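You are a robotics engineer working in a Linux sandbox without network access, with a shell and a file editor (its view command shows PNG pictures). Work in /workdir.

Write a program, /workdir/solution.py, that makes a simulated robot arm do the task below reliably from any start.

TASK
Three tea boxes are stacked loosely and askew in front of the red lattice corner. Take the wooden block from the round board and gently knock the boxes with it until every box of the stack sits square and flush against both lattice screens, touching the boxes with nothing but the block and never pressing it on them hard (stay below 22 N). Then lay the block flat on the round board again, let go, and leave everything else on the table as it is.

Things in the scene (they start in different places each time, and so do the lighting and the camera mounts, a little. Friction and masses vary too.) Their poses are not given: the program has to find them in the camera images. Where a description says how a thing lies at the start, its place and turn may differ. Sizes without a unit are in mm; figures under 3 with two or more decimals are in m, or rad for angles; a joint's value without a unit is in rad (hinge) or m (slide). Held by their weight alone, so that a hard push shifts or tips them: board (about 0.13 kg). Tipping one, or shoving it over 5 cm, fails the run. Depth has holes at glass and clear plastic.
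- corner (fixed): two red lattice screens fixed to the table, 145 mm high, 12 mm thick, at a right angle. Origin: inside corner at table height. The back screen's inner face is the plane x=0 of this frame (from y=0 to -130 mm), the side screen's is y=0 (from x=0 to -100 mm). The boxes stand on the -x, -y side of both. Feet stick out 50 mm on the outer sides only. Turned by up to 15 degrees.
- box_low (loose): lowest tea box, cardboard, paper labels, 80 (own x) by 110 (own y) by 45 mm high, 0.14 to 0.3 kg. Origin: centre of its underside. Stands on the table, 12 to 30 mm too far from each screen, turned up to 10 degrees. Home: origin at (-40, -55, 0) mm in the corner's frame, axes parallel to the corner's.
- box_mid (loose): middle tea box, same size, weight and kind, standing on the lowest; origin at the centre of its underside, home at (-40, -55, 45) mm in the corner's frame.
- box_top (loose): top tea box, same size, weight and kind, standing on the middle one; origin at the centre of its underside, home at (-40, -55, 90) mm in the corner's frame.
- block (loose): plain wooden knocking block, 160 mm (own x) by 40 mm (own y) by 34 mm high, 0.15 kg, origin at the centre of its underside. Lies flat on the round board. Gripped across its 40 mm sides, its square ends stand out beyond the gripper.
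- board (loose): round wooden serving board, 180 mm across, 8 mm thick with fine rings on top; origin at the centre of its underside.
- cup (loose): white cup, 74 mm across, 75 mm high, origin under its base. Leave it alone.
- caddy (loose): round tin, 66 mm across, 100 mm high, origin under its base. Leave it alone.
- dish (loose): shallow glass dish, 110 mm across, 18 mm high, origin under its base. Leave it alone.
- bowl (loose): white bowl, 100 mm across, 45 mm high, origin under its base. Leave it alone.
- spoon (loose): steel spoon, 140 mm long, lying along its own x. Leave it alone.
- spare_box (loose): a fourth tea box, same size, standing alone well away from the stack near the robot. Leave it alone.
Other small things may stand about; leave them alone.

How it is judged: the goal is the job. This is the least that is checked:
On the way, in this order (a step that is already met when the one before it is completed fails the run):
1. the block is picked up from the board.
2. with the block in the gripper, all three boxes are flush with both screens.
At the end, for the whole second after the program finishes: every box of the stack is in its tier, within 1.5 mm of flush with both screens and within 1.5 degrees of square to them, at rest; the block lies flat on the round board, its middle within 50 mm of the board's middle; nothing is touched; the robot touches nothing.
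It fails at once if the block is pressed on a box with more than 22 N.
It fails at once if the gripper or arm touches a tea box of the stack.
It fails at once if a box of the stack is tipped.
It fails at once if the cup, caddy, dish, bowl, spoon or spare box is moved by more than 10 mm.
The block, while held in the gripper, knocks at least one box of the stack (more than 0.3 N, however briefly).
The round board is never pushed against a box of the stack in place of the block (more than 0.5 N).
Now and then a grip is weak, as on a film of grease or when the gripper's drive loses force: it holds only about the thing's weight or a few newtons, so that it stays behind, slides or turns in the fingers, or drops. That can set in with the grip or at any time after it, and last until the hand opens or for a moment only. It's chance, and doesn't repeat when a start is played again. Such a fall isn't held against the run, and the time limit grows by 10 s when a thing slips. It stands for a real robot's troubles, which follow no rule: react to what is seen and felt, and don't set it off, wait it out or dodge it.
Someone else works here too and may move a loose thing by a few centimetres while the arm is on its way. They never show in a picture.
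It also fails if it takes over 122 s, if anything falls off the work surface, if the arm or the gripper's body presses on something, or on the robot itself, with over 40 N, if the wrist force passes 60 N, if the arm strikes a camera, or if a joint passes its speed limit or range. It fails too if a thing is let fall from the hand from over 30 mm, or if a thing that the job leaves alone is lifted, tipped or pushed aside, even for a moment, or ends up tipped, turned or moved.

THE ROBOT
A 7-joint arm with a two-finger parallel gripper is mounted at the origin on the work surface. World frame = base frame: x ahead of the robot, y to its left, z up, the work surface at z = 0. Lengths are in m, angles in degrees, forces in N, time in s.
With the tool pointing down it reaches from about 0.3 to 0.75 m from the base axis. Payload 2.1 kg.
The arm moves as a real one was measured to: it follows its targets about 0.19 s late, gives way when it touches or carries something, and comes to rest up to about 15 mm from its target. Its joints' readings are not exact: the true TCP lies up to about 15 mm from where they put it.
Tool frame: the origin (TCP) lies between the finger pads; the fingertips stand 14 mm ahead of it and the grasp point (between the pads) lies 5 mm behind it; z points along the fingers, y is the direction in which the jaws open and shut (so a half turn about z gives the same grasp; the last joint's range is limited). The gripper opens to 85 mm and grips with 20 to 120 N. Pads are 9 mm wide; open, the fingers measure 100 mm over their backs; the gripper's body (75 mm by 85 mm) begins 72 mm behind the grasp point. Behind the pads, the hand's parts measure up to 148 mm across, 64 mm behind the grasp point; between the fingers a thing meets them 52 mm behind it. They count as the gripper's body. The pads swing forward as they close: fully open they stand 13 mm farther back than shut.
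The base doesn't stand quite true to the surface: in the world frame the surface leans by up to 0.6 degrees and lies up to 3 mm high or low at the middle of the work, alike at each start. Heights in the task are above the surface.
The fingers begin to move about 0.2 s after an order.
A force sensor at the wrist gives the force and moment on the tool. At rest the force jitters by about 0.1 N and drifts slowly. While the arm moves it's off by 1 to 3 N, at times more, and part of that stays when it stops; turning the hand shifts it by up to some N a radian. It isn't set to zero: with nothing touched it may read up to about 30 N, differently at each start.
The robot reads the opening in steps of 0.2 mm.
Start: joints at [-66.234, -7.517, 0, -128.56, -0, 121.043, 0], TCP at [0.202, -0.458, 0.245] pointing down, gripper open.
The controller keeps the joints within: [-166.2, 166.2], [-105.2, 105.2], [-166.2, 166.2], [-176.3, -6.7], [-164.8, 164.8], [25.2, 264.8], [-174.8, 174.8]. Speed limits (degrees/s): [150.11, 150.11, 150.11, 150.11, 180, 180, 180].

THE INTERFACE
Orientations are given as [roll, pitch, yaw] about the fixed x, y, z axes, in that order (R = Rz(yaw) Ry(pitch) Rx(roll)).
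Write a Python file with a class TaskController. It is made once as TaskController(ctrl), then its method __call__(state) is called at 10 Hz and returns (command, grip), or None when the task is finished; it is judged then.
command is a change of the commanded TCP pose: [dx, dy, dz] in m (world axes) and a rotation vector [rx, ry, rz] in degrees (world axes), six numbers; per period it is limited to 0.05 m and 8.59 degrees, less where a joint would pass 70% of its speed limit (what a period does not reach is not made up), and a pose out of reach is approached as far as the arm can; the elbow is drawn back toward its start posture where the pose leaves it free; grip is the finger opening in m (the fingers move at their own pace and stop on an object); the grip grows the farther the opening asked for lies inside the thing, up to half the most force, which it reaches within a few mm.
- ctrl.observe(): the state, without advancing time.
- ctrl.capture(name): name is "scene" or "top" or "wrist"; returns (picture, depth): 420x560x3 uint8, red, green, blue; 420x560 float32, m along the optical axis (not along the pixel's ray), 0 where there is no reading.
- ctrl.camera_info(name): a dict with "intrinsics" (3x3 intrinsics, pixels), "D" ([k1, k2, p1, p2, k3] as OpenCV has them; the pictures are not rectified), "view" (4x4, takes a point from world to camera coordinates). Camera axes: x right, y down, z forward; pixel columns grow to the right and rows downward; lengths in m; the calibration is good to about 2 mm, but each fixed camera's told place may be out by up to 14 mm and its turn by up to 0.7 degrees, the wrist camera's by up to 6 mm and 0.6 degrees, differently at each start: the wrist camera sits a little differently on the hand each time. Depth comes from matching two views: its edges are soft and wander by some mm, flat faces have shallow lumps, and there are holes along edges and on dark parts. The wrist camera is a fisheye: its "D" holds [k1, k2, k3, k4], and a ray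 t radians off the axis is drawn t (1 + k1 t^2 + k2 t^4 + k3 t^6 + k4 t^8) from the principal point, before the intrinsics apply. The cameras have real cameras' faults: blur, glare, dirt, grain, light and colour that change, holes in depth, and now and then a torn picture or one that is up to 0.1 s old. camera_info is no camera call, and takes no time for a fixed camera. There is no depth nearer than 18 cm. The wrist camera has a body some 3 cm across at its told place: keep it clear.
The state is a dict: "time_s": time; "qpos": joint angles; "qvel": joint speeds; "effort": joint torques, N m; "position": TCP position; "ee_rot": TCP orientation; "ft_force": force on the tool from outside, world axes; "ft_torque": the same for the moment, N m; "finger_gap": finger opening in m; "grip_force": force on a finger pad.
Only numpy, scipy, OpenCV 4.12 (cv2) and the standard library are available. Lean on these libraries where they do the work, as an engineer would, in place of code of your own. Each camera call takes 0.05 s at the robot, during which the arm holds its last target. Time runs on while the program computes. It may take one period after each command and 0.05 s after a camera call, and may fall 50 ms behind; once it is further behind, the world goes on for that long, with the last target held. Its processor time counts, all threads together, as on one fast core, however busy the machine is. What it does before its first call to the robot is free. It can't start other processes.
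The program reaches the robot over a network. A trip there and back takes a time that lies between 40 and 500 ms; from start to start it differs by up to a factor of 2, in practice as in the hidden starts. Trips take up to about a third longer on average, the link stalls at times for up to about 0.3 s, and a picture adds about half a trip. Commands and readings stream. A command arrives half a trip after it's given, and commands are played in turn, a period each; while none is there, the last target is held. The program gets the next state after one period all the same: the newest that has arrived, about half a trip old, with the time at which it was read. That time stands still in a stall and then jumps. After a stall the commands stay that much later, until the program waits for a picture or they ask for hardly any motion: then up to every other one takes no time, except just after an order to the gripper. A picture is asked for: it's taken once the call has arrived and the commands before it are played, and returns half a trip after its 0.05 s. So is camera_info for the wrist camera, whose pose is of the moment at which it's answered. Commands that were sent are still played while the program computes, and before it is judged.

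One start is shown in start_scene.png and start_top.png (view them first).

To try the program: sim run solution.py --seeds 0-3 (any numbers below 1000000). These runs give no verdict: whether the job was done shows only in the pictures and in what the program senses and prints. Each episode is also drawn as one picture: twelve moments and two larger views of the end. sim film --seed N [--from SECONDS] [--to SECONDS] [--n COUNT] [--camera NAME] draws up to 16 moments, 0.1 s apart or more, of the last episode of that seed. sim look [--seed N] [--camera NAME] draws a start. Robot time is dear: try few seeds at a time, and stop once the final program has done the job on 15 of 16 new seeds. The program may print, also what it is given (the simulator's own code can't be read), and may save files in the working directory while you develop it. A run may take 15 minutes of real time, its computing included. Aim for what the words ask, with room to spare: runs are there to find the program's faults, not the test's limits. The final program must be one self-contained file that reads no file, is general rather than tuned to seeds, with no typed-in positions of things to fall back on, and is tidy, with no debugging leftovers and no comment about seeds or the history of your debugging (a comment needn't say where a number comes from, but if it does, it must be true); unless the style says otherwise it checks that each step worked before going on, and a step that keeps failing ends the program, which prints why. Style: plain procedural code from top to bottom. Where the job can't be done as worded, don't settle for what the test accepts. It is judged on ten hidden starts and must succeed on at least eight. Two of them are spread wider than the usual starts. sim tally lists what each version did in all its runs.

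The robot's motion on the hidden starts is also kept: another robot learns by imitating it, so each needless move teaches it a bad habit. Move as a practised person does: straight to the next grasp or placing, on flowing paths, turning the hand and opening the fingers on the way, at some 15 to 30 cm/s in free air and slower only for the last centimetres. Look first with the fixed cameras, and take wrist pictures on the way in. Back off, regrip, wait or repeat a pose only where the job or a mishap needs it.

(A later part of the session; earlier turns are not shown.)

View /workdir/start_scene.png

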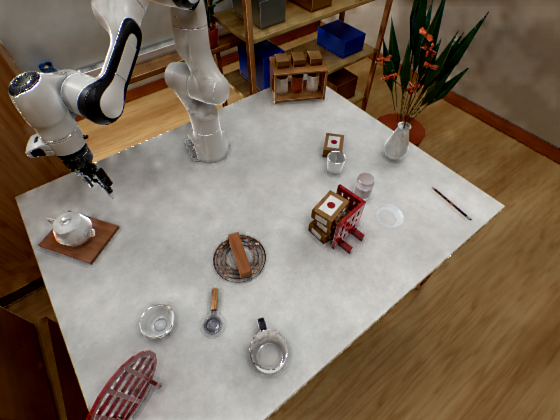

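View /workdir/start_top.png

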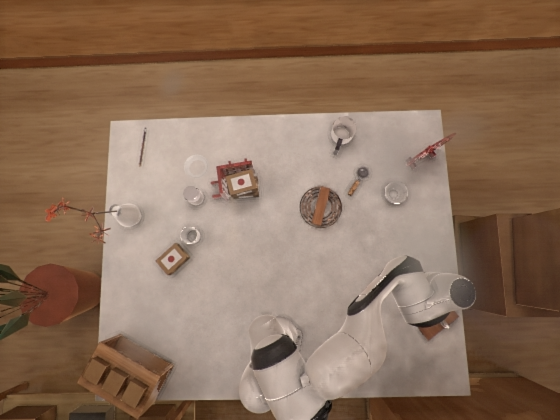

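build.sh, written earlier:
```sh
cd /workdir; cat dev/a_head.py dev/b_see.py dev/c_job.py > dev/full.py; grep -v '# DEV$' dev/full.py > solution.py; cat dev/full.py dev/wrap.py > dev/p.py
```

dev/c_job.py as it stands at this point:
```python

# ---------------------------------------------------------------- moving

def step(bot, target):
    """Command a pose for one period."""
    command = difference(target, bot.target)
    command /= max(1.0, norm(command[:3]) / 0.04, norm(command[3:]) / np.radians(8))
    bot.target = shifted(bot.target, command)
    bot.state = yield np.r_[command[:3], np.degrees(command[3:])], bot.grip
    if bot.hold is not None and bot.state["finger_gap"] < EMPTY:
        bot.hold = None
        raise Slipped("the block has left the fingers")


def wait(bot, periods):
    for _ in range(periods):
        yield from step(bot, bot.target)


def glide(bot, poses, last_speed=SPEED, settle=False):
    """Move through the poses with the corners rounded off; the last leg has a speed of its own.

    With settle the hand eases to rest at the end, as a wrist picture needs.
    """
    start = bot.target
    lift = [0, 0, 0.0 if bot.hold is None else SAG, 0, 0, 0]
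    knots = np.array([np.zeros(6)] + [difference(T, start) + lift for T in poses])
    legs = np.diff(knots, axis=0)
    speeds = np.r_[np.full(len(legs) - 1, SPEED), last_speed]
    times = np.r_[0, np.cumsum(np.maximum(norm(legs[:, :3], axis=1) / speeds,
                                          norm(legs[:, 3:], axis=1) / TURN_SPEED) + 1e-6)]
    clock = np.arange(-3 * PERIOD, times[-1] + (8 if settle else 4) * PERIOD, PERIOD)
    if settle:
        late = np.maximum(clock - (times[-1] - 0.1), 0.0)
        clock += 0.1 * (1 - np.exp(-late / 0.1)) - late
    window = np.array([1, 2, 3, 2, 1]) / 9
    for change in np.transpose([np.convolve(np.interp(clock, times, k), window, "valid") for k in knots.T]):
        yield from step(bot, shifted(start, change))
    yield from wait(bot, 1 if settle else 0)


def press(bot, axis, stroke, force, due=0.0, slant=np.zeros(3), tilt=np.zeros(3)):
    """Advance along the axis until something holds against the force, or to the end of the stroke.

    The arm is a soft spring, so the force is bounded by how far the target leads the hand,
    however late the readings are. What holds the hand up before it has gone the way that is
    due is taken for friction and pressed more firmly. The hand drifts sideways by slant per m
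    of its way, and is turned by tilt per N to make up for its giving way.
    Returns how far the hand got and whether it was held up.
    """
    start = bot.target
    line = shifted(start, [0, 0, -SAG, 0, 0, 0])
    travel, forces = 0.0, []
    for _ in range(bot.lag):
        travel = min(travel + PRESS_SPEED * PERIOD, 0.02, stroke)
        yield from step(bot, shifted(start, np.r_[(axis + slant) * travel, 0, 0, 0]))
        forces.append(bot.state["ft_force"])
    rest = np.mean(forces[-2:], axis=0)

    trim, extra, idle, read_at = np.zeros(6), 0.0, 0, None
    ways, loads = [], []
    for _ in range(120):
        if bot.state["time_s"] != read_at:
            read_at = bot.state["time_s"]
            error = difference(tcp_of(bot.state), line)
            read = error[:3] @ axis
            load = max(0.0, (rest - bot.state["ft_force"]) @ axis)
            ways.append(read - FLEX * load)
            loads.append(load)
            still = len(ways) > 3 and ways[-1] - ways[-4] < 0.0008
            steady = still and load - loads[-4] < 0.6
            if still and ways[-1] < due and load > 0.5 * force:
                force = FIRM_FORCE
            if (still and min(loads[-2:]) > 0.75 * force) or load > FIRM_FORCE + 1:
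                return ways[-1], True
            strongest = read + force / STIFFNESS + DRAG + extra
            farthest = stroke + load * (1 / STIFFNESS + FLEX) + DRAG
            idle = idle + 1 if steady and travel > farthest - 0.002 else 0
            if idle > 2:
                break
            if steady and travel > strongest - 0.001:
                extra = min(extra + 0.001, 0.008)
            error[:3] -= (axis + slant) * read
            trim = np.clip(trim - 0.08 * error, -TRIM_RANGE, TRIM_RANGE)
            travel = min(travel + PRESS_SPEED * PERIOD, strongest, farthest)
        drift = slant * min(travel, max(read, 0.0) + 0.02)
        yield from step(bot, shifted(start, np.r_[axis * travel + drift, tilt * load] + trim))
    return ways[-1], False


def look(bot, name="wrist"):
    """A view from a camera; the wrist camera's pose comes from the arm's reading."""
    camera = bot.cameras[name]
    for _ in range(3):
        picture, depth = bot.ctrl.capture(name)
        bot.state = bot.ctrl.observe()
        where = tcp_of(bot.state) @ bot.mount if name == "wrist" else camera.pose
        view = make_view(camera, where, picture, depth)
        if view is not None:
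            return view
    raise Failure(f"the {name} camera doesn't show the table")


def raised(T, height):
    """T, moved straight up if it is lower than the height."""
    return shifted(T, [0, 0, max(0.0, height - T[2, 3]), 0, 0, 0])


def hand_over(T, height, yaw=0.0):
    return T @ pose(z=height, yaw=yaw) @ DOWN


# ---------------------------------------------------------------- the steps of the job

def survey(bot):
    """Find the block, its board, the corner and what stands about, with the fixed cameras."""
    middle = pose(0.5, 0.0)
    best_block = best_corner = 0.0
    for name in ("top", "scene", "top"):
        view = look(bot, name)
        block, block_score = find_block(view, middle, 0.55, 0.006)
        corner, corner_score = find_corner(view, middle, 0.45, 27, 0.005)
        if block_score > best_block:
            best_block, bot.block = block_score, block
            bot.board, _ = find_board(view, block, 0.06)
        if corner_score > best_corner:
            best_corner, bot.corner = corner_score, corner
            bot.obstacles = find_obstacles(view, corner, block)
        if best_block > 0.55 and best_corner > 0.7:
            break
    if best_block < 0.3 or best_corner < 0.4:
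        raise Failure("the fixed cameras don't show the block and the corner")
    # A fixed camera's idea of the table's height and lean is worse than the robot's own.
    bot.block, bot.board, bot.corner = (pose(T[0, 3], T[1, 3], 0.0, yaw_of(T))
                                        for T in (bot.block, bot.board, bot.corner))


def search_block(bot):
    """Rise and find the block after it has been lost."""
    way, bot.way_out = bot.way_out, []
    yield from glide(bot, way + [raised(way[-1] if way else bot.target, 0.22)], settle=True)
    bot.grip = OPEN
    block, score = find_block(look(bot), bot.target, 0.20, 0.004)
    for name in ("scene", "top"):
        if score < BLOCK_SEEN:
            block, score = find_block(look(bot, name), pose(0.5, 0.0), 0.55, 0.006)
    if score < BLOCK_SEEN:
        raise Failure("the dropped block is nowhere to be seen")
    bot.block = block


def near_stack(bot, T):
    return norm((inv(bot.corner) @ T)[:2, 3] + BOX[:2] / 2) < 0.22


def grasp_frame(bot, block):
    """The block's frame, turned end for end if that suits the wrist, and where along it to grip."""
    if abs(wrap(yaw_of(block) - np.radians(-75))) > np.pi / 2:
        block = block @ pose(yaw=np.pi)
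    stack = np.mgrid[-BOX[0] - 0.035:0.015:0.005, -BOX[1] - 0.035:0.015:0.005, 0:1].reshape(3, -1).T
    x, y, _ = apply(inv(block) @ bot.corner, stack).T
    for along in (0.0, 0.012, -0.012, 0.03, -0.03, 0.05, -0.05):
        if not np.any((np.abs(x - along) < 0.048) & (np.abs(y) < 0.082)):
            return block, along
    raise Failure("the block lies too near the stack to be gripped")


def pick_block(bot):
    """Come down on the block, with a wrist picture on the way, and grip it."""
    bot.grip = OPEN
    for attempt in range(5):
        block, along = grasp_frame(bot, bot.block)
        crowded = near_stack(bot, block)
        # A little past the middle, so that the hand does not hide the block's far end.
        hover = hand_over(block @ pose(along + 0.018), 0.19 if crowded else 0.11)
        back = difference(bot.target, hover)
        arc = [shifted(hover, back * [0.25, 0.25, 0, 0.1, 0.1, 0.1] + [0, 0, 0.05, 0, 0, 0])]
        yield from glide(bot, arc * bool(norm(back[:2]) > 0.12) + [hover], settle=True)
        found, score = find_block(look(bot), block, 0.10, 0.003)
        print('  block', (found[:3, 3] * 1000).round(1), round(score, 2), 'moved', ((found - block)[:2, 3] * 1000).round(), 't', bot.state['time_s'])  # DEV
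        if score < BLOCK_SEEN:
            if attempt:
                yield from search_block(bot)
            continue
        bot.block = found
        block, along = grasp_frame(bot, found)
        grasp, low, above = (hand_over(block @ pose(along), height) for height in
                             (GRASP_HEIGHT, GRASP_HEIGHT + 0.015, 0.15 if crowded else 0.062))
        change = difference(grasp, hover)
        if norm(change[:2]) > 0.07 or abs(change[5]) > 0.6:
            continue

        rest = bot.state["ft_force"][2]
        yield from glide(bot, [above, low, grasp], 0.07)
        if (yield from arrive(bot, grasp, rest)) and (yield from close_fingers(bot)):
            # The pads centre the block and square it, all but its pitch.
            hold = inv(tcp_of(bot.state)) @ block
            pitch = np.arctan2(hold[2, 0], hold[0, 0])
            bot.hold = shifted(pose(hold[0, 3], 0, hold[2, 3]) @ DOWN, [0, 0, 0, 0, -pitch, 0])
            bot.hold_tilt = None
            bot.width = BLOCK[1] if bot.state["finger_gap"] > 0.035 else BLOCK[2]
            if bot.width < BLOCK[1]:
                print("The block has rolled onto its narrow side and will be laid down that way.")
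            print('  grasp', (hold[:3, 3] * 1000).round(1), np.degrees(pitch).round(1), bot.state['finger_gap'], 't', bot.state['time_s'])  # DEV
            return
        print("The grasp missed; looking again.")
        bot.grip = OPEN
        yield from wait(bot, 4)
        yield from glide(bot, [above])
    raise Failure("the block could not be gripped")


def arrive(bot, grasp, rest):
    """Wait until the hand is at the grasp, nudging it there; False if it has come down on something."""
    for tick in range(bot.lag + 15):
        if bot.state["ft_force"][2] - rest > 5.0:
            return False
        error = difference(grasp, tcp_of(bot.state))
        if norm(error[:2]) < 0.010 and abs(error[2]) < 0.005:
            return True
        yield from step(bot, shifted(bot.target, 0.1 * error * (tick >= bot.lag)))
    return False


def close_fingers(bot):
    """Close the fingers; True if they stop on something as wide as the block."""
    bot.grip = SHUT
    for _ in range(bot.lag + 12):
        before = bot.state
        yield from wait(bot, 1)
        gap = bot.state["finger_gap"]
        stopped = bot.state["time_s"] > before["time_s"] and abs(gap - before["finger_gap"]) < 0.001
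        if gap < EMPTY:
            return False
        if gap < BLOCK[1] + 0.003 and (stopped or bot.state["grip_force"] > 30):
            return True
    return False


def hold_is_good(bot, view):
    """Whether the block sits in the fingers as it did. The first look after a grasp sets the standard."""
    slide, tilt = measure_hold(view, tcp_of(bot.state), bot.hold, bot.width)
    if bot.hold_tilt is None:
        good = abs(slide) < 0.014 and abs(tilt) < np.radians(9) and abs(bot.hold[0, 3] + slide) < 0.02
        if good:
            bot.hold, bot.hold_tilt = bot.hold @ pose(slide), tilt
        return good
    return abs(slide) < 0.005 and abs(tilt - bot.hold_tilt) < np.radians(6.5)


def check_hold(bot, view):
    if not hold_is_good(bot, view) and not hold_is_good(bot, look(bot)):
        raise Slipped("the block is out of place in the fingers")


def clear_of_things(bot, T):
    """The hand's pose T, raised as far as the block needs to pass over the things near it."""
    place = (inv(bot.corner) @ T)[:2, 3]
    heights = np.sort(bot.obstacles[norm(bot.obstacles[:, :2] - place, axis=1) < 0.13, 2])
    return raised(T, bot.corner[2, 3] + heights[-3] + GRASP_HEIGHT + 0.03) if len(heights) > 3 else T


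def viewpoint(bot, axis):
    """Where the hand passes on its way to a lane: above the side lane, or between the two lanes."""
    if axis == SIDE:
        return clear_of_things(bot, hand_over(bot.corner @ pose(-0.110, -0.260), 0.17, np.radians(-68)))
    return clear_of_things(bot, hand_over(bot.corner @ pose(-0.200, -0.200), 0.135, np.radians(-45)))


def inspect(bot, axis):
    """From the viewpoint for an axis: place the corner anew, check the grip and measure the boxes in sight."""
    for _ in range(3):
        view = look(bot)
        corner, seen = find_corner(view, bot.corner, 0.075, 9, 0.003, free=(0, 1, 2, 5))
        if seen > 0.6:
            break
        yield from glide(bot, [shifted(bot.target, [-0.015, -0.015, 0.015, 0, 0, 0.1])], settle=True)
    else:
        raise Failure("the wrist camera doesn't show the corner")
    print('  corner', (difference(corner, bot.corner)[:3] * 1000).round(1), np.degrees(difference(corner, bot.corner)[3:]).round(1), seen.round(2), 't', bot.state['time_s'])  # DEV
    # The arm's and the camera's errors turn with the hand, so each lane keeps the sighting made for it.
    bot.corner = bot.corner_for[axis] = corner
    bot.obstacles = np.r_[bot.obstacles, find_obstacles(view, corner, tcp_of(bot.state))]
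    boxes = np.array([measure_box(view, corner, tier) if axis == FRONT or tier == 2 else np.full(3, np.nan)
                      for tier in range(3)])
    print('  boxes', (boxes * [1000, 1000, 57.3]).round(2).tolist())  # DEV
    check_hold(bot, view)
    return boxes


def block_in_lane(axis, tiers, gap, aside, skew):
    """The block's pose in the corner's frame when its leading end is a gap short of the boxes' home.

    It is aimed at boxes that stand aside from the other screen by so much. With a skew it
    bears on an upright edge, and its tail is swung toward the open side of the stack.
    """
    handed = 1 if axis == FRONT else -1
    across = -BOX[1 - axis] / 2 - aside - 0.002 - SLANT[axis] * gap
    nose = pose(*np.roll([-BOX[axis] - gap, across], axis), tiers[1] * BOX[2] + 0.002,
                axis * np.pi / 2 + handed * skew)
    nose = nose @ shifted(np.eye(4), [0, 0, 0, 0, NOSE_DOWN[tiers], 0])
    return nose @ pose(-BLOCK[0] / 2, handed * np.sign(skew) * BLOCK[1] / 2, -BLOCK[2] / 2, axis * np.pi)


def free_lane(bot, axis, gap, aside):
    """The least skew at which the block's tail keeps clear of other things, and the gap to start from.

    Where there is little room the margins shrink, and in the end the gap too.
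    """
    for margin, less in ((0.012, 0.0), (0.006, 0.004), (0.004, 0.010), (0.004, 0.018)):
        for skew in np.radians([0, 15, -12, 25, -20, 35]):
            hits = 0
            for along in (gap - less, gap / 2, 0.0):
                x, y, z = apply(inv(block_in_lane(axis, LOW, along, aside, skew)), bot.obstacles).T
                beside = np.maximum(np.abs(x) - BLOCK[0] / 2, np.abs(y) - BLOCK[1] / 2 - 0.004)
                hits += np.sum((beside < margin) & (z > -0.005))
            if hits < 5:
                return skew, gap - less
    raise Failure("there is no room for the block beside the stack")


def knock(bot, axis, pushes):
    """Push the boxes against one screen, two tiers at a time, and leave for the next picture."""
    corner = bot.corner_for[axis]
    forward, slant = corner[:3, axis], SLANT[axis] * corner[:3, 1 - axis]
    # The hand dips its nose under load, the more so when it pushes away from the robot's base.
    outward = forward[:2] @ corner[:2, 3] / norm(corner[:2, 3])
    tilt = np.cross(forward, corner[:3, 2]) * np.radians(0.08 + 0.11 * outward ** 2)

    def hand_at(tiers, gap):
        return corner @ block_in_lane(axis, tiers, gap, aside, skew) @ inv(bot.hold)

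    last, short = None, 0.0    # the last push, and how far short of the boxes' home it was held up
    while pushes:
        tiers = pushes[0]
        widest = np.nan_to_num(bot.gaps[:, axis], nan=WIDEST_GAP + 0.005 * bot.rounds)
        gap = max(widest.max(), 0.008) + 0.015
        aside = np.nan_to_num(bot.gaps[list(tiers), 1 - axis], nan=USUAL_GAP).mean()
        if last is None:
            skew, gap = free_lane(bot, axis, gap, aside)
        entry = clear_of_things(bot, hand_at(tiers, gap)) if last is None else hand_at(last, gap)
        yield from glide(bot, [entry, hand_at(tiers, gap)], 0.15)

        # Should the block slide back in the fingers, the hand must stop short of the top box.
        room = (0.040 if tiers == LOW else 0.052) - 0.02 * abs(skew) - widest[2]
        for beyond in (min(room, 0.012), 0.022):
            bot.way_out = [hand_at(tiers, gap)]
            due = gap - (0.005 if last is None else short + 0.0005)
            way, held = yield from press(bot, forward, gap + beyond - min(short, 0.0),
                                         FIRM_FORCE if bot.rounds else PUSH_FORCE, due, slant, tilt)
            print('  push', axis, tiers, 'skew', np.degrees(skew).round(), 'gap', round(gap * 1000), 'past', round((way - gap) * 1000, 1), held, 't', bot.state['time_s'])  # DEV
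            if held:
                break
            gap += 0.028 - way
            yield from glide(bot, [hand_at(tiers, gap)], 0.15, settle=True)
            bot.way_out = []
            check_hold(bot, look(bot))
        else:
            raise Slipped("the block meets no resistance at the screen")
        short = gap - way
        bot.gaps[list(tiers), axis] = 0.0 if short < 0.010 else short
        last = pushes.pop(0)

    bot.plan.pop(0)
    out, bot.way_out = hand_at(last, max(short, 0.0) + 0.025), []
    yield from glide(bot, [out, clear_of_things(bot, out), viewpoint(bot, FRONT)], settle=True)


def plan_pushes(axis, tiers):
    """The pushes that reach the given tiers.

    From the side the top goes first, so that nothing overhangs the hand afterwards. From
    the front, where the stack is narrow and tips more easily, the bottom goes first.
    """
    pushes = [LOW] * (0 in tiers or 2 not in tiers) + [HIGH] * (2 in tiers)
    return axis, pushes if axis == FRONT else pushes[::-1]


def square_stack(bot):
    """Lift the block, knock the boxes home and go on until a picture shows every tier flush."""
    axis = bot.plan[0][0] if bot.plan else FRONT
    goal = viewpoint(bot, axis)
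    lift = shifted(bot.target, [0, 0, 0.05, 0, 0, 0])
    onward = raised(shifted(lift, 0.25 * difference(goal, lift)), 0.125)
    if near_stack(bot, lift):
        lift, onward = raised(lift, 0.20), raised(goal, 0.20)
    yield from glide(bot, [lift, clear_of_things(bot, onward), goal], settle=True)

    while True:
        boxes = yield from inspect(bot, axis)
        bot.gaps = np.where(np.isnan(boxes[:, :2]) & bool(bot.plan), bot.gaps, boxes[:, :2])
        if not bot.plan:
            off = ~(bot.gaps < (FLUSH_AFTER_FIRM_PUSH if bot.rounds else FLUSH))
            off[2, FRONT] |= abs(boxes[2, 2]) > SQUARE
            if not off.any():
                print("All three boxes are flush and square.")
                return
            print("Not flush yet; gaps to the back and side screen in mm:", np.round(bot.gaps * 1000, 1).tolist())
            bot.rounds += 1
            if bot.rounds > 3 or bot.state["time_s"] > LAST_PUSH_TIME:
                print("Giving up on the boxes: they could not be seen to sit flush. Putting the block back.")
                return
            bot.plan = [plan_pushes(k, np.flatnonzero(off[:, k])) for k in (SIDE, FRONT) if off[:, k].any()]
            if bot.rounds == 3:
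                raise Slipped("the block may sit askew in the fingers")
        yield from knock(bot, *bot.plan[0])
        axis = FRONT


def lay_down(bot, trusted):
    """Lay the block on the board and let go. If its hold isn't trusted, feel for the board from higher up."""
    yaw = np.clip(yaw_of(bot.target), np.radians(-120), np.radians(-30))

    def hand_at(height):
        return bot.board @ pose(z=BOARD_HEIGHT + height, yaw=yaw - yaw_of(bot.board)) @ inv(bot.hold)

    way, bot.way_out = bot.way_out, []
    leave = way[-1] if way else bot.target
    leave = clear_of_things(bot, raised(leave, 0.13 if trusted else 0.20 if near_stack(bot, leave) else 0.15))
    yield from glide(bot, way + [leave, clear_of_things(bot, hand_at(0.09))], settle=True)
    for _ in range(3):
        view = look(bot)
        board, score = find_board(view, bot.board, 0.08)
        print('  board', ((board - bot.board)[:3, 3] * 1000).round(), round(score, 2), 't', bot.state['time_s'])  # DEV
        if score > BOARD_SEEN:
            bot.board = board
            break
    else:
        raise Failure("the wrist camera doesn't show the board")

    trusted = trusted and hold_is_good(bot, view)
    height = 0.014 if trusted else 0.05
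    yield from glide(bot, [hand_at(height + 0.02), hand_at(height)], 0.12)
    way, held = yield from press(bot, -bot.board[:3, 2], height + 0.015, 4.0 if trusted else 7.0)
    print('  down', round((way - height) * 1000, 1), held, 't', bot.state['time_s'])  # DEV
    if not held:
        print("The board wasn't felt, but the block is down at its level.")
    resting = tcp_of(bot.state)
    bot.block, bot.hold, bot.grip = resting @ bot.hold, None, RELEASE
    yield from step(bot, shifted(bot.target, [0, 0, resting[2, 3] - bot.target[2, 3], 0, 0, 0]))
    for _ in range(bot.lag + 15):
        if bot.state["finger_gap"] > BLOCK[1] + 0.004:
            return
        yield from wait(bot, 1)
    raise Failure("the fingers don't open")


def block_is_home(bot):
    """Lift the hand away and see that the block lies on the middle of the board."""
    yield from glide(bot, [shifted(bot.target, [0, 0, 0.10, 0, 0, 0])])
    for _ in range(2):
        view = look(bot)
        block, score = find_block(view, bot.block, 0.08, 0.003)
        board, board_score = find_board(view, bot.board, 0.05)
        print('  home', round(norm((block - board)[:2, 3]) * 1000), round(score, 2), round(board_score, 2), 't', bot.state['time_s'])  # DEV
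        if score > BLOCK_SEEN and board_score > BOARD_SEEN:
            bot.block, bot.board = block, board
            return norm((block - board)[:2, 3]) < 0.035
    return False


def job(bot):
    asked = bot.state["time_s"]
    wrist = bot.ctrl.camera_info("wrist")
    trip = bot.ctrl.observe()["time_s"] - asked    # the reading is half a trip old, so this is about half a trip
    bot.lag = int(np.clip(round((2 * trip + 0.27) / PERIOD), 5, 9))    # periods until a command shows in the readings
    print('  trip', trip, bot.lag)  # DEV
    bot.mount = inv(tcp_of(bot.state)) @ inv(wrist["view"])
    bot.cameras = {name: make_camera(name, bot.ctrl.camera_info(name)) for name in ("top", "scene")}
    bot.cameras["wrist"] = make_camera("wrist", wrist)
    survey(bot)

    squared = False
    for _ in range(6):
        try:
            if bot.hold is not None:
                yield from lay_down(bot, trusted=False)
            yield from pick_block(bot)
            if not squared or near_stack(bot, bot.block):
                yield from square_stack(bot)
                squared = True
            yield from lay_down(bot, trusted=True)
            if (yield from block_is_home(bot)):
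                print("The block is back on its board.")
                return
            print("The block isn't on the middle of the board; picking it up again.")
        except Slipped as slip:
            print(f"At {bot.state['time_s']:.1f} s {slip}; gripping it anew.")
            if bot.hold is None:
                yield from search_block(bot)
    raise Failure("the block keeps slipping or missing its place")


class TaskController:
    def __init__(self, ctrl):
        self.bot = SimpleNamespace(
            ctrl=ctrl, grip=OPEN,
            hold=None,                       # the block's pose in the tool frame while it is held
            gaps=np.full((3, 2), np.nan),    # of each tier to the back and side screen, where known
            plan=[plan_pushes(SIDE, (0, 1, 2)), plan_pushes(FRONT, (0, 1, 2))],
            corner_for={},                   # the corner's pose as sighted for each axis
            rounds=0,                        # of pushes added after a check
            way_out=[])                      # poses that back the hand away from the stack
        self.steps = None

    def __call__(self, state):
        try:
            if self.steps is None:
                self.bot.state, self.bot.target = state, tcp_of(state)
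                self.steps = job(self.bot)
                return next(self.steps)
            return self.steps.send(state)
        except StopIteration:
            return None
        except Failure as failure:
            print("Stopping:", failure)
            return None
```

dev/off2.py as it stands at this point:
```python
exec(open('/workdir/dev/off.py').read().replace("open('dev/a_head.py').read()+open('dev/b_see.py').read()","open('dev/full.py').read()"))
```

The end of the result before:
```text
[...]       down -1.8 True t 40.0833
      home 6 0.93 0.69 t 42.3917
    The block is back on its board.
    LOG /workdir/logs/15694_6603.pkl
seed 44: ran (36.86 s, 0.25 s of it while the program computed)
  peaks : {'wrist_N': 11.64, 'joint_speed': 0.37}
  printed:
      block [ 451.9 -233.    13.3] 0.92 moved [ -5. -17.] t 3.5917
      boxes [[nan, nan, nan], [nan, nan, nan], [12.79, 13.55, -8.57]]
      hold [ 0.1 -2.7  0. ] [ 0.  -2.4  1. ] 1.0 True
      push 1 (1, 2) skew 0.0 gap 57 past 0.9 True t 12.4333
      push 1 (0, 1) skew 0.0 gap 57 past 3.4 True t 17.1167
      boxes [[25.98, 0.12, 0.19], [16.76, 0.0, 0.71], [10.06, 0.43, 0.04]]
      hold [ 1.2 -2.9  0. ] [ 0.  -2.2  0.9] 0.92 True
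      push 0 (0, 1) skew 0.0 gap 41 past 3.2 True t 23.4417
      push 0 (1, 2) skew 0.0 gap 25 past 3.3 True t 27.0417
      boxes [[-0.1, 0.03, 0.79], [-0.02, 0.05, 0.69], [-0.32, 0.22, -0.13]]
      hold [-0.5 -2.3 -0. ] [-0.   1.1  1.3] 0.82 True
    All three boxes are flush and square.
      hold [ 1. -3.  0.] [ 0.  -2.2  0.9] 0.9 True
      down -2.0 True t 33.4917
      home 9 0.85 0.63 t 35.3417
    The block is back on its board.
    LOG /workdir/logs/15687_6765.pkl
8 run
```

```bash
cd /workdir; python3 - <<'E'
s=open('dev/c_job.py').read()
a=s.index("def press");b=s.index("def look")
s=s[:a]+'''def press(bot, axis, stroke, force, due=0.0, slant=np.zeros(3), tilt=np.zeros(3)):
    """Advance along the axis until something holds against the force, or to the end of the stroke.

    The arm is a soft spring, so the force is bounded by how far the target leads the hand,
    however late the readings are. What holds the hand up before it has gone the way that is
    due is taken for friction and pressed more firmly. In contact the hand yields sideways,
    so that a box can square itself, but for a drag of slant per N of load. It is turned by
    tilt per N to make up for its giving way.
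    Returns how far the hand got and whether it was held up.
    """
    start = bot.target
    line = shifted(start, [0, 0, -SAG, 0, 0, 0])
    travel, forces = 0.0, []
    for _ in range(bot.lag):
        travel = min(travel + PRESS_SPEED * PERIOD, 0.02, stroke)
        yield from step(bot, shifted(start, np.r_[axis * travel, 0, 0, 0]))
        forces.append(bot.state["ft_force"])
    rest = np.mean(forces[-2:], axis=0)

    trim, extra, idle, read_at = np.zeros(6), 0.0, 0, None
    reads, loads = [], []
    for _ in range(120):
        if bot.state["time_s"] != read_at:
            read_at = bot.state["time_s"]
            error = difference(tcp_of(bot.state), line)
            pressing = rest - bot.state["ft_force"]
            read, load = error[:3] @ axis, max(0.0, pressing @ axis)
            reads.append(read)
            loads.append(load)
            play = PLAY * min(1.0, load / 5)
            still = len(reads) > 3 and read - reads[-4] < 0.0008
            if (still and min(loads[-2:]) > 0.75 * force) or load > FIRM_FORCE:
                return read - play, True
            if still and read - play < due and load > 0.5 * force:
                force = FIRM_FORCE

            strongest = read + force / STIFFNESS + DRAG + extra
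            farthest = stroke + play + load / STIFFNESS + DRAG
            steady = still and load - loads[-4] < 0.6
            idle = idle + 1 if steady and travel > farthest - 0.002 else 0
            if idle > 2:
                break
            if steady and travel > strongest - 0.001:
                extra = min(extra + 0.001, 0.008)
            travel = min(travel + PRESS_SPEED * PERIOD, strongest, farthest)

            error[:3] -= axis * read
            if load > 2.0:
                error[:3] = 0.5 * error[:3] + 2.2 * (pressing - (axis + slant) * load) / STIFFNESS
            trim = np.clip(trim - 0.08 * error, -TRIM_RANGE, TRIM_RANGE)
        yield from step(bot, shifted(start, np.r_[axis * travel, tilt * load] + trim))
    return read - play, False


'''+s[b:]
a=s.index("def plan_pushes");b=s.index("def square_stack")
s=s[:a]+'''def plan_pushes(axis, tiers):
    """The pushes that reach the given tiers, from the bottom up."""
    return axis, [LOW] * (0 in tiers or 2 not in tiers) + [HIGH] * (2 in tiers)


'''+s[b:]
s=s.replace("across = -BOX[1 - axis] / 2 - aside - 0.002 - SLANT[axis] * gap","across = -BOX[1 - axis] / 2 - aside - 0.003")
s=s.replace("    forward, slant = corner[:3, axis], SLANT[axis] * corner[:3, 1 - axis]\n","    forward = corner[:3, axis]\n")
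s=s.replace("        if last is None:\n            skew, gap","        slant = corner[:3, 1 - axis] * (SLANT if aside < 0.005 else 0.0)\n        if last is None:\n            skew, gap")
s=s.replace("room = (0.040 if tiers == LOW else 0.052) - 0.02 * abs(skew) - widest[2]","room = (0.043 if tiers == LOW else 0.052) - widest[2] - 0.02 * abs(skew) - 0.04 * bot.top_turn")
s=s.replace("        if not bot.plan:\n            off","        bot.top_turn = np.nan_to_num(abs(boxes[2, 2]))\n        if not bot.plan:\n            off").replace("abs(boxes[2, 2]) > SQUARE","bot.top_turn > SQUARE")
open('dev/c_job.py','w').write(s)
s=open('dev/a_head.py').read()
import re
s=re.sub(r"FLEX = .*\n","PLAY = 0.0045                  # by which the reading runs ahead of the loaded hand\n",s)
s=re.sub(r"SLANT = .*\n","SLANT = 0.2                    # share of a push that drags the boxes toward a screen they already touch\n",s)
open('dev/a_head.py','w').write(s)
E
cat > dev/f.sh <<'E'
grep -v drawn | grep -vE "^ +(trip|corner|board|grasp|hold|block|down|home|printed|The block is back)" | sed 's/(forces smoothed.*limit)//; s/\[nan, nan, nan\], \[nan, nan, nan\], //'
E
sh dev/build.sh; sim run dev/p.py --seeds 33,14,41,42,43,9,45,46 > dev/o.txt; sh dev/f.sh < dev/o.txt
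```

```text
seed 33: ran (41.2 s, 0.06 s of it while the program computed)
  peaks : {'wrist_N': 16.67, 'joint_speed': 0.47}
      boxes [[27.47, 23.73, 5.03]]
      push 1 (0, 1) skew 0.0 gap 57 past -1.4 True t 11.85
      push 1 (1, 2) skew 0.0 gap 39 past -0.7 True t 15.35
      boxes [[9.94, 1.61, 0.83], [15.16, 1.42, -1.84], [15.48, 0.3, -0.26]]
      push 0 (0, 1) skew 0.0 gap 30 past -3.3 True t 22.0917
      push 0 (1, 2) skew 0.0 gap 30 past -3.5 True t 24.8917
      boxes [[-0.28, 0.99, 0.24], [-0.01, 1.53, 0.16], [-0.22, 0.85, -0.33]]
    Not flush yet; gaps to the back and side screen in mm: [[-0.3, 1.0], [-0.0, 1.5], [-0.2, 0.9]]
      push 1 (0, 1) skew 0.0 gap 23 past 1.1 True t 31.0333
      boxes [[-0.15, -0.31, 0.56], [0.08, 0.04, 0.29], [-0.21, 0.1, -0.18]]
    All three boxes are flush and square.
    LOG /workdir/logs/15818_12333.pkl
seed 14: ran (46.38 s, 0.55 s of it while the program computed)
  peaks : {'wrist_N': 16.01, 'joint_speed': 0.41}
      boxes [[18.13, 16.84, 0.05]]
      push 1 (0, 1) skew 0.0 gap 57 past -4.9 True t 11.5917
      push 1 (1, 2) skew 0.0 gap 32 past -2.1 True t 14.5917
      boxes [[19.29, 3.3, 5.22], [21.98, 0.55, -0.04], [19.63, 0.64, 0.29]]
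      push 0 (0, 1) skew 0.0 gap 37 past 0.9 True t 20.8917
      push 0 (1, 2) skew 0.0 gap 35 past 0.7 True t 24.3
      boxes [[1.21, 2.93, 1.28], [0.88, 0.41, 0.67], [0.42, 0.81, 0.01]]
    Not flush yet; gaps to the back and side screen in mm: [[1.2, 2.9], [0.9, 0.4], [0.4, 0.8]]
      push 1 (0, 1) skew 0.0 gap 23 past -0.4 True t 30.0
      boxes [[1.39, 0.29, 0.62], [0.93, 0.34, 0.28], [0.38, 0.77, -0.08]]
      push 0 (0, 1) skew 0.0 gap 23 past 1.4 True t 36.275
      boxes [[1.22, 0.73, 0.63], [1.19, 0.7, 0.7], [0.61, 1.01, 0.2]]
    All three boxes are flush and square.
    LOG /workdir/logs/15822_12332.pkl
seed 41: ran (32.99 s, 0.05 s of it while the program computed)
  peaks : {'wrist_N': 15.46, 'joint_speed': 0.36}
      boxes [[23.44, 22.12, 8.71]]
      push 1 (0, 1) skew 0.0 gap 57 past 1.3 True t 11.3167
      push 1 (1, 2) skew 0.0 gap 37 past -0.5 True t 14.5167
      boxes [[nan, nan, nan], [19.97, -0.05, 0.18], [19.38, -0.02, -0.22]]
      push 0 (0, 1) skew 0.0 gap 57 past -2.6 True t 20.4833
      push 0 (1, 2) skew 0.0 gap 34 past -1.4 True t 23.3833
      boxes [[-0.27, 0.54, -0.01], [0.03, 0.39, 0.17], [-0.25, 0.59, -0.32]]
    All three boxes are flush and square.
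    LOG /workdir/logs/15806_12334.pkl
seed 42: ran (41.08 s, 0.11 s of it while the program computed)
  peaks : {'wrist_N': 16.0, 'joint_speed': 0.51}
      boxes [[18.21, 15.49, -5.02]]
      push 1 (0, 1) skew 0.0 gap 57 past 1.9 True t 11.4833
      push 1 (1, 2) skew 0.0 gap 30 past 0.1 True t 14.675
      boxes [[27.1, -0.13, 0.67], [25.07, 0.2, 0.4], [15.05, 0.54, -0.51]]
      push 0 (0, 1) skew 0.0 gap 42 past 3.2 True t 20.4333
      push 0 (1, 2) skew 0.0 gap 30 past 2.9 True t 23.7333
      boxes [[0.24, 1.57, 0.44], [0.24, 1.72, 0.54], [-0.27, 2.18, 0.2]]
    Not flush yet; gaps to the back and side screen in mm: [[0.2, 1.6], [0.2, 1.7], [-0.3, 2.2]]
      push 1 (0, 1) skew 0.0 gap 23 past 1.3 True t 29.1083
      push 1 (1, 2) skew 0.0 gap 23 past -0.4 True t 31.9083
      boxes [[0.45, 0.18, 0.57], [0.59, 0.04, 0.96], [0.26, 0.44, -0.08]]
    All three boxes are flush and square.
    LOG /workdir/logs/15817_12335.pkl
seed 43: ran (40.33 s, 0.19 s of it while the program computed)
  peaks : {'wrist_N': 15.12, 'joint_speed': 0.44}
      boxes [[24.76, 24.99, -9.19]]
      push 1 (0, 1) skew 0.0 gap 57 past 0.4 True t 12.2083
      push 1 (1, 2) skew 0.0 gap 40 past -0.0 True t 15.5
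      boxes [[19.27, 0.52, -0.94], [24.28, -0.13, 0.17], [27.84, 0.16, -0.44]]
      push 0 (0, 1) skew 0.0 gap 43 past -1.9 True t 20.9917
      push 0 (1, 2) skew 0.0 gap 43 past -1.7 True t 24.3
      boxes [[-0.09, 1.62, 0.18], [0.06, 0.83, 0.42], [-0.15, 0.72, -0.11]]
    Not flush yet; gaps to the back and side screen in mm: [[-0.1, 1.6], [0.1, 0.8], [-0.2, 0.7]]
      push 1 (0, 1) skew 0.0 gap 23 past 1.0 True t 29.7583
      boxes [[-0.28, -0.17, 0.13], [0.01, -0.12, 0.37], [-0.15, 0.26, -0.12]]
    All three boxes are flush and square.
    LOG /workdir/logs/15849_13143.pkl
seed 9: ran (41.03 s, 0.06 s of it while the program computed)
  peaks : {'wrist_N': 15.12, 'joint_speed': 0.47}
      boxes [[29.66, 15.13, 5.15]]
      push 1 (0, 1) skew 0.0 gap 57 past 1.2 True t 12.3917
      push 1 (1, 2) skew 0.0 gap 30 past -0.5 True t 15.4833
      boxes [[nan, nan, nan], [31.26, -0.02, 0.51], [33.53, 0.34, 0.08]]
      push 0 (0, 1) skew 0.0 gap 57 past -2.1 True t 21.6833
      push 0 (1, 2) skew 0.0 gap 49 past -1.9 True t 25.1
      boxes [[-0.2, 1.06, 0.04], [0.17, 0.48, 0.55], [-0.17, 0.44, 0.1]]
    Not flush yet; gaps to the back and side screen in mm: [[-0.2, 1.1], [0.2, 0.5], [-0.2, 0.4]]
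      push 1 (0, 1) skew 0.0 gap 23 past 0.4 True t 30.55
      boxes [[0.08, 0.04, 0.39], [0.38, 0.15, 0.29], [0.13, 0.35, -0.04]]
    All three boxes are flush and square.
    LOG /workdir/logs/15863_13677.pkl
seed 45: ran (40.27 s, 0.36 s of it while the program computed)
  peaks : {'wrist_N': 15.52, 'joint_speed': 0.39}
      boxes [[16.75, 20.75, -0.54]]
      push 1 (0, 1) skew 0.0 gap 57 past 0.4 True t 11.775
      push 1 (1, 2) skew 0.0 gap 36 past -0.9 True t 15.075
      boxes [[17.14, 0.69, -0.79], [19.48, 0.13, 0.35], [14.29, 0.17, 0.03]]
      push 0 (0, 1) skew 0.0 gap 34 past 1.4 True t 20.8333
      push 0 (1, 2) skew 0.0 gap 29 past 1.5 True t 24.0333
      boxes [[0.03, 1.31, 0.21], [0.24, 0.83, 0.25], [-0.17, 0.85, -0.03]]
    Not flush yet; gaps to the back and side screen in mm: [[0.0, 1.3], [0.2, 0.8], [-0.2, 0.9]]
      push 1 (0, 1) skew 0.0 gap 23 past 0.6 True t 29.7833
      boxes [[0.21, 0.18, -0.0], [0.49, 0.26, 0.14], [0.07, 0.43, -0.35]]
    All three boxes are flush and square.
    LOG /workdir/logs/15863_13680.pkl
seed 46: ran (37.18 s, 0.19 s of it while the program computed)
  peaks : {'wrist_N': 15.16, 'joint_speed': 0.38}
      boxes [[15.37, 29.11, 5.02]]
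      push 1 (0, 1) skew 0.0 gap 57 past 1.3 True t 10.9
      push 1 (1, 2) skew 0.0 gap 44 past -0.8 True t 14.1
      boxes [[6.0, 0.13, 0.25], [11.62, 0.14, 0.52], [4.95, 0.55, -0.42]]
      push 0 (0, 1) skew 0.0 gap 27 past 0.3 True t 19.2
      push 0 (1, 2) skew 0.0 gap 23 past 0.1 True t 22.0
      boxes [[-0.01, 0.83, 0.37], [0.29, 1.04, 0.54], [-0.3, 1.44, 0.21]]
    Not flush yet; gaps to the back and side screen in mm: [[-0.0, 0.8], [0.3, 1.0], [-0.3, 1.4]]
      push 1 (1, 2) skew 0.0 gap 23 past -1.0 True t 27.2417
      boxes [[0.18, 0.41, 0.27], [0.42, 0.28, 0.55], [-0.02, 0.4, -0.05]]
    All three boxes are flush and square.
    LOG /workdir/logs/15862_13894.pkl
8 run
```

```bash
cd /workdir; python3 - <<'E'
s=open('dev/c_job.py').read()
s=s.replace('''    due is taken for friction and pressed more firmly. In contact the hand yields sideways,
    so that a box can square itself, but for a drag of slant per N of load. It is turned by
    tilt per N to make up for its giving way.
''','''    due is taken for friction and pressed more firmly. The hand drifts sideways by slant per
    m of its way; without a slant it yields sideways in contact, so that a box can square
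    itself. It is turned by tilt per N to make up for its giving way.
''')
s=s.replace("np.r_[axis * travel, 0, 0, 0]","np.r_[(axis + slant) * travel, 0, 0, 0]")
s=s.replace('''            error[:3] -= axis * read
            if load > 2.0:
                error[:3] = 0.5 * error[:3] + 2.2 * (pressing - (axis + slant) * load) / STIFFNESS
''','''            error[:3] -= (axis + slant) * read
            if load > 2.0 and not slant.any():
                error[:3] = 0.5 * error[:3] + 2.2 * (pressing - axis * load) / STIFFNESS
''')
s=s.replace('''        yield from step(bot, shifted(start, np.r_[axis * travel, tilt * load] + trim))''','''        drift = slant * min(travel, max(read, 0.0) + 0.025)
        yield from step(bot, shifted(start, np.r_[axis * travel + drift, tilt * load] + trim))''')
s=s.replace("across = -BOX[1 - axis] / 2 - aside - 0.003","across = -BOX[1 - axis] / 2 - aside - 0.002 - slant_of(aside) * gap")
s=s.replace("def block_in_lane",'''def slant_of(aside):
    """Boxes that touch the other screen are pushed at a slant toward it, which keeps them there."""
    return SLANT if aside < 0.005 else 0.0


def block_in_lane''')
s=s.replace("(SLANT if aside < 0.005 else 0.0)\n        if last","slant_of(aside)\n        if last").replace("short + 0.0005","short + 0.003")
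open('dev/c_job.py','w').write(s)
s=open('dev/a_head.py').read()
import re
s=re.sub(r"SLANT = .*\n","SLANT = 0.2                    # sideways drift per m of a slanted push\n",s)
open('dev/a_head.py','w').write(s)
E
sh dev/build.sh; sim run dev/p.py --seeds 42,43,45,46,47,48,49,50 > dev/o.txt; sh dev/f.sh < dev/o.txt
```

```text
seed 42: ran (36.98 s, 0.38 s of it while the program computed)
  peaks : {'wrist_N': 14.68, 'joint_speed': 0.51}
      boxes [[18.22, 15.38, -5.05]]
      push 1 (0, 1) skew 0.0 gap 57 past 2.0 True t 11.4833
      push 1 (1, 2) skew 0.0 gap 30 past -0.1 True t 14.3833
      boxes [[27.28, -0.03, 0.36], [25.43, 0.01, 0.47], [15.53, 0.52, -0.44]]
      push 0 (0, 1) skew 0.0 gap 42 past 3.5 True t 19.9667
      push 0 (1, 2) skew 0.0 gap 31 past 3.4 True t 22.9667
      boxes [[0.42, 0.61, 0.22], [0.49, 0.86, 0.64], [-0.09, 1.79, -0.03]]
    Not flush yet; gaps to the back and side screen in mm: [[0.4, 0.6], [0.5, 0.9], [-0.1, 1.8]]
      push 1 (1, 2) skew 0.0 gap 23 past -0.3 True t 27.95
      boxes [[0.19, 0.06, 0.4], [0.36, 0.34, 0.62], [-0.12, 0.38, 0.04]]
    All three boxes are flush and square.
    LOG /workdir/logs/15941_19257.pkl
seed 43: ran (40.37 s, 0.33 s of it while the program computed)
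  peaks : {'wrist_N': 14.98, 'joint_speed': 0.44}
      boxes [[24.68, 24.99, -9.29]]
      push 1 (0, 1) skew 0.0 gap 57 past 1.2 True t 12.4583
      push 1 (1, 2) skew 0.0 gap 40 past 0.4 True t 15.55
      boxes [[20.23, 0.67, -1.2], [25.27, -0.1, 0.29], [28.9, 0.27, -0.3]]
      push 0 (0, 1) skew 0.0 gap 44 past -1.4 True t 21.0583
      push 0 (1, 2) skew 0.0 gap 44 past -1.3 True t 24.2583
      boxes [[-0.15, 1.33, 0.17], [-0.08, 0.2, 0.41], [-0.26, 0.16, -0.25]]
    Not flush yet; gaps to the back and side screen in mm: [[-0.1, 1.3], [-0.1, 0.2], [-0.3, 0.2]]
      push 1 (0, 1) skew 0.0 gap 23 past 1.6 True t 29.7417
      boxes [[0.0, 0.09, 0.26], [0.26, 0.07, 0.26], [-0.1, 0.33, -0.16]]
    All three boxes are flush and square.
    LOG /workdir/logs/15944_19259.pkl
seed 45: ran (34.38 s, 0.27 s of it while the program computed)
  peaks : {'wrist_N': 12.39, 'joint_speed': 0.39}
      boxes [[16.62, 20.72, -0.54]]
      push 1 (0, 1) skew 0.0 gap 57 past 1.3 True t 11.8667
      push 1 (1, 2) skew 0.0 gap 36 past -1.0 True t 14.9583
      boxes [[17.25, 0.02, -0.05], [19.42, 0.0, 0.33], [14.46, 0.19, -0.13]]
      push 0 (0, 1) skew 0.0 gap 34 past 2.1 True t 20.7333
      push 0 (1, 2) skew 0.0 gap 29 past 2.1 True t 23.9333
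      boxes [[0.14, 0.38, 0.27], [0.43, 0.27, 0.7], [0.0, 0.46, 0.04]]
    All three boxes are flush and square.
    LOG /workdir/logs/15936_19261.pkl
seed 46: ran (36.77 s, 0.33 s of it while the program computed)
  peaks : {'wrist_N': 15.17, 'joint_speed': 0.38}
      boxes [[15.37, 28.98, 5.08]]
      push 1 (0, 1) skew 0.0 gap 57 past 1.0 True t 10.8417
      push 1 (1, 2) skew 0.0 gap 44 past -1.2 True t 13.85
      boxes [[5.83, -0.08, 0.38], [11.57, -0.02, 0.54], [5.12, 0.46, -0.38]]
      push 0 (0, 1) skew 0.0 gap 27 past 0.8 True t 18.9583
      push 0 (1, 2) skew 0.0 gap 23 past 0.8 True t 21.75
      boxes [[-0.18, 0.72, 0.08], [0.02, 0.92, 0.24], [-0.28, 1.46, -0.16]]
    Not flush yet; gaps to the back and side screen in mm: [[-0.2, 0.7], [0.0, 0.9], [-0.3, 1.5]]
      push 1 (1, 2) skew 0.0 gap 23 past -1.4 True t 26.7833
      boxes [[0.15, 0.6, 0.31], [0.42, 0.43, 0.41], [0.06, 0.38, 0.1]]
    All three boxes are flush and square.
    LOG /workdir/logs/15939_19260.pkl
seed 47: ran (31.07 s, 0.1 s of it while the program computed)
  peaks : {'wrist_N': 13.33, 'joint_speed': 0.35}
      boxes [[19.75, 15.25, -1.16]]
      push 1 (0, 1) skew 0.0 gap 57 past 0.5 True t 10.8
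      push 1 (1, 2) skew 0.0 gap 30 past -0.9 True t 13.4917
      boxes [[8.81, 1.39, 0.03], [15.36, 0.1, 0.13], [10.03, 0.22, -0.08]]
      push 0 (0, 1) skew 0.0 gap 30 past -3.3 True t 18.5667
      push 0 (1, 2) skew 0.0 gap 25 past -1.6 True t 21.1667
      boxes [[-0.1, 0.06, 0.19], [0.19, -0.16, 0.34], [-0.25, 0.06, -0.11]]
    All three boxes are flush and square.
    LOG /workdir/logs/15974_20463.pkl
seed 48: ran (33.1 s, 0.11 s of it while the program computed)
  peaks : {'wrist_N': 12.8, 'joint_speed': 0.41}
      boxes [[21.19, 23.23, -2.74]]
      push 1 (0, 1) skew 0.0 gap 57 past 1.0 True t 11.775
      push 1 (1, 2) skew 0.0 gap 38 past -0.1 True t 14.9667
      boxes [[18.14, 0.59, 1.71], [15.56, 0.32, -0.32], [21.67, 0.21, 0.12]]
      push 0 (0, 1) skew 0.0 gap 37 past 2.2 True t 20.425
      push 0 (1, 2) skew 0.0 gap 37 past 1.7 True t 23.6333
      boxes [[-0.12, 0.19, 0.82], [-0.04, 0.97, 0.4], [-0.34, 0.14, 0.03]]
    All three boxes are flush and square.
    LOG /workdir/logs/15977_20549.pkl
seed 49: ran (35.99 s, 0.17 s of it while the program computed)
  peaks : {'wrist_N': 15.16, 'joint_speed': 0.39}
      boxes [[22.89, 17.11, 1.3]]
      push 1 (0, 1) skew 0.0 gap 57 past -1.2 True t 10.5667
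      push 1 (1, 2) skew 0.0 gap 32 past 0.3 True t 13.575
      boxes [[11.33, 2.64, 1.73], [11.99, 0.26, 0.24], [11.87, 0.24, 0.02]]
      push 0 (0, 1) skew 0.0 gap 27 past -2.5 True t 18.525
      push 0 (1, 2) skew 0.0 gap 27 past -2.6 True t 21.3333
      boxes [[0.06, 2.25, 0.65], [0.1, 0.46, 0.38], [-0.07, 0.22, 0.07]]
    Not flush yet; gaps to the back and side screen in mm: [[0.1, 2.2], [0.1, 0.5], [-0.1, 0.2]]
      push 1 (0, 1) skew 0.0 gap 23 past 1.7 True t 26.7333
      boxes [[0.19, 0.02, 0.71], [0.36, -0.11, 0.56], [0.11, 0.22, -0.14]]
    All three boxes are flush and square.
    LOG /workdir/logs/15982_20657.pkl
seed 50: ran (83.1 s, 1.06 s of it while the program computed)
  peaks : {'wrist_N': 15.93, 'joint_speed': 0.4}
      boxes [[23.7, 27.85, 8.73]]
      push 1 (0, 1) skew 0.0 gap 57 past -0.4 True t 10.6083
      push 1 (1, 2) skew 0.0 gap 43 past -1.7 True t 13.6083
      boxes [[25.9, 0.41, 0.28]]
      push 0 (0, 1) skew 0.0 gap 57 past -2.0 True t 19.95
      push 0 (1, 2) skew 0.0 gap 41 past -2.3 True t 23.05
      boxes [[nan, nan, nan], [0.32, 2.1, -1.11], [0.08, 0.95, 0.06]]
    Not flush yet; gaps to the back and side screen in mm: [[nan, nan], [0.3, 2.1], [0.1, 1.0]]
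      push 1 (0, 1) skew 0.0 gap 62 past -0.3 True t 29.4
      boxes [[0.58, 0.54, -0.46]]
      push 0 (0, 1) skew 0.0 gap 62 past -1.0 True t 36.3333
      boxes [[0.63, 0.93, 0.33]]
    Not flush yet; gaps to the back and side screen in mm: [[nan, nan], [nan, nan], [0.6, 0.9]]
      push 1 (0, 1) skew 0.0 gap 67 past 0.2 True t 42.6667
      boxes [[0.15, 0.57, -0.84]]
      push 0 (0, 1) skew -20.0 gap 67 past -0.5 True t 49.6333
      boxes [[-0.39, 0.54, -0.39]]
    Not flush yet; gaps to the back and side screen in mm: [[nan, nan], [nan, nan], [-0.4, 0.5]]
    At 51.9 s the block may sit askew in the fingers; gripping it anew.
      boxes [[-0.59, -0.04, 0.5]]
      push 1 (0, 1) skew 0.0 gap 72 past 1.7 True t 68.425
      boxes [[-0.35, 0.14, -0.97], [0.42, -0.48, 2.98], [-0.2, 0.19, -0.53]]
      push 0 (0, 1) skew 0.0 gap 23 past -1.0 True t 73.575
      boxes [[0.02, 0.32, -0.09], [0.49, -0.15, 0.47], [-0.23, 0.06, -0.0]]
    All three boxes are flush and square.
    LOG /workdir/logs/16032_20818.pkl
8 run
```

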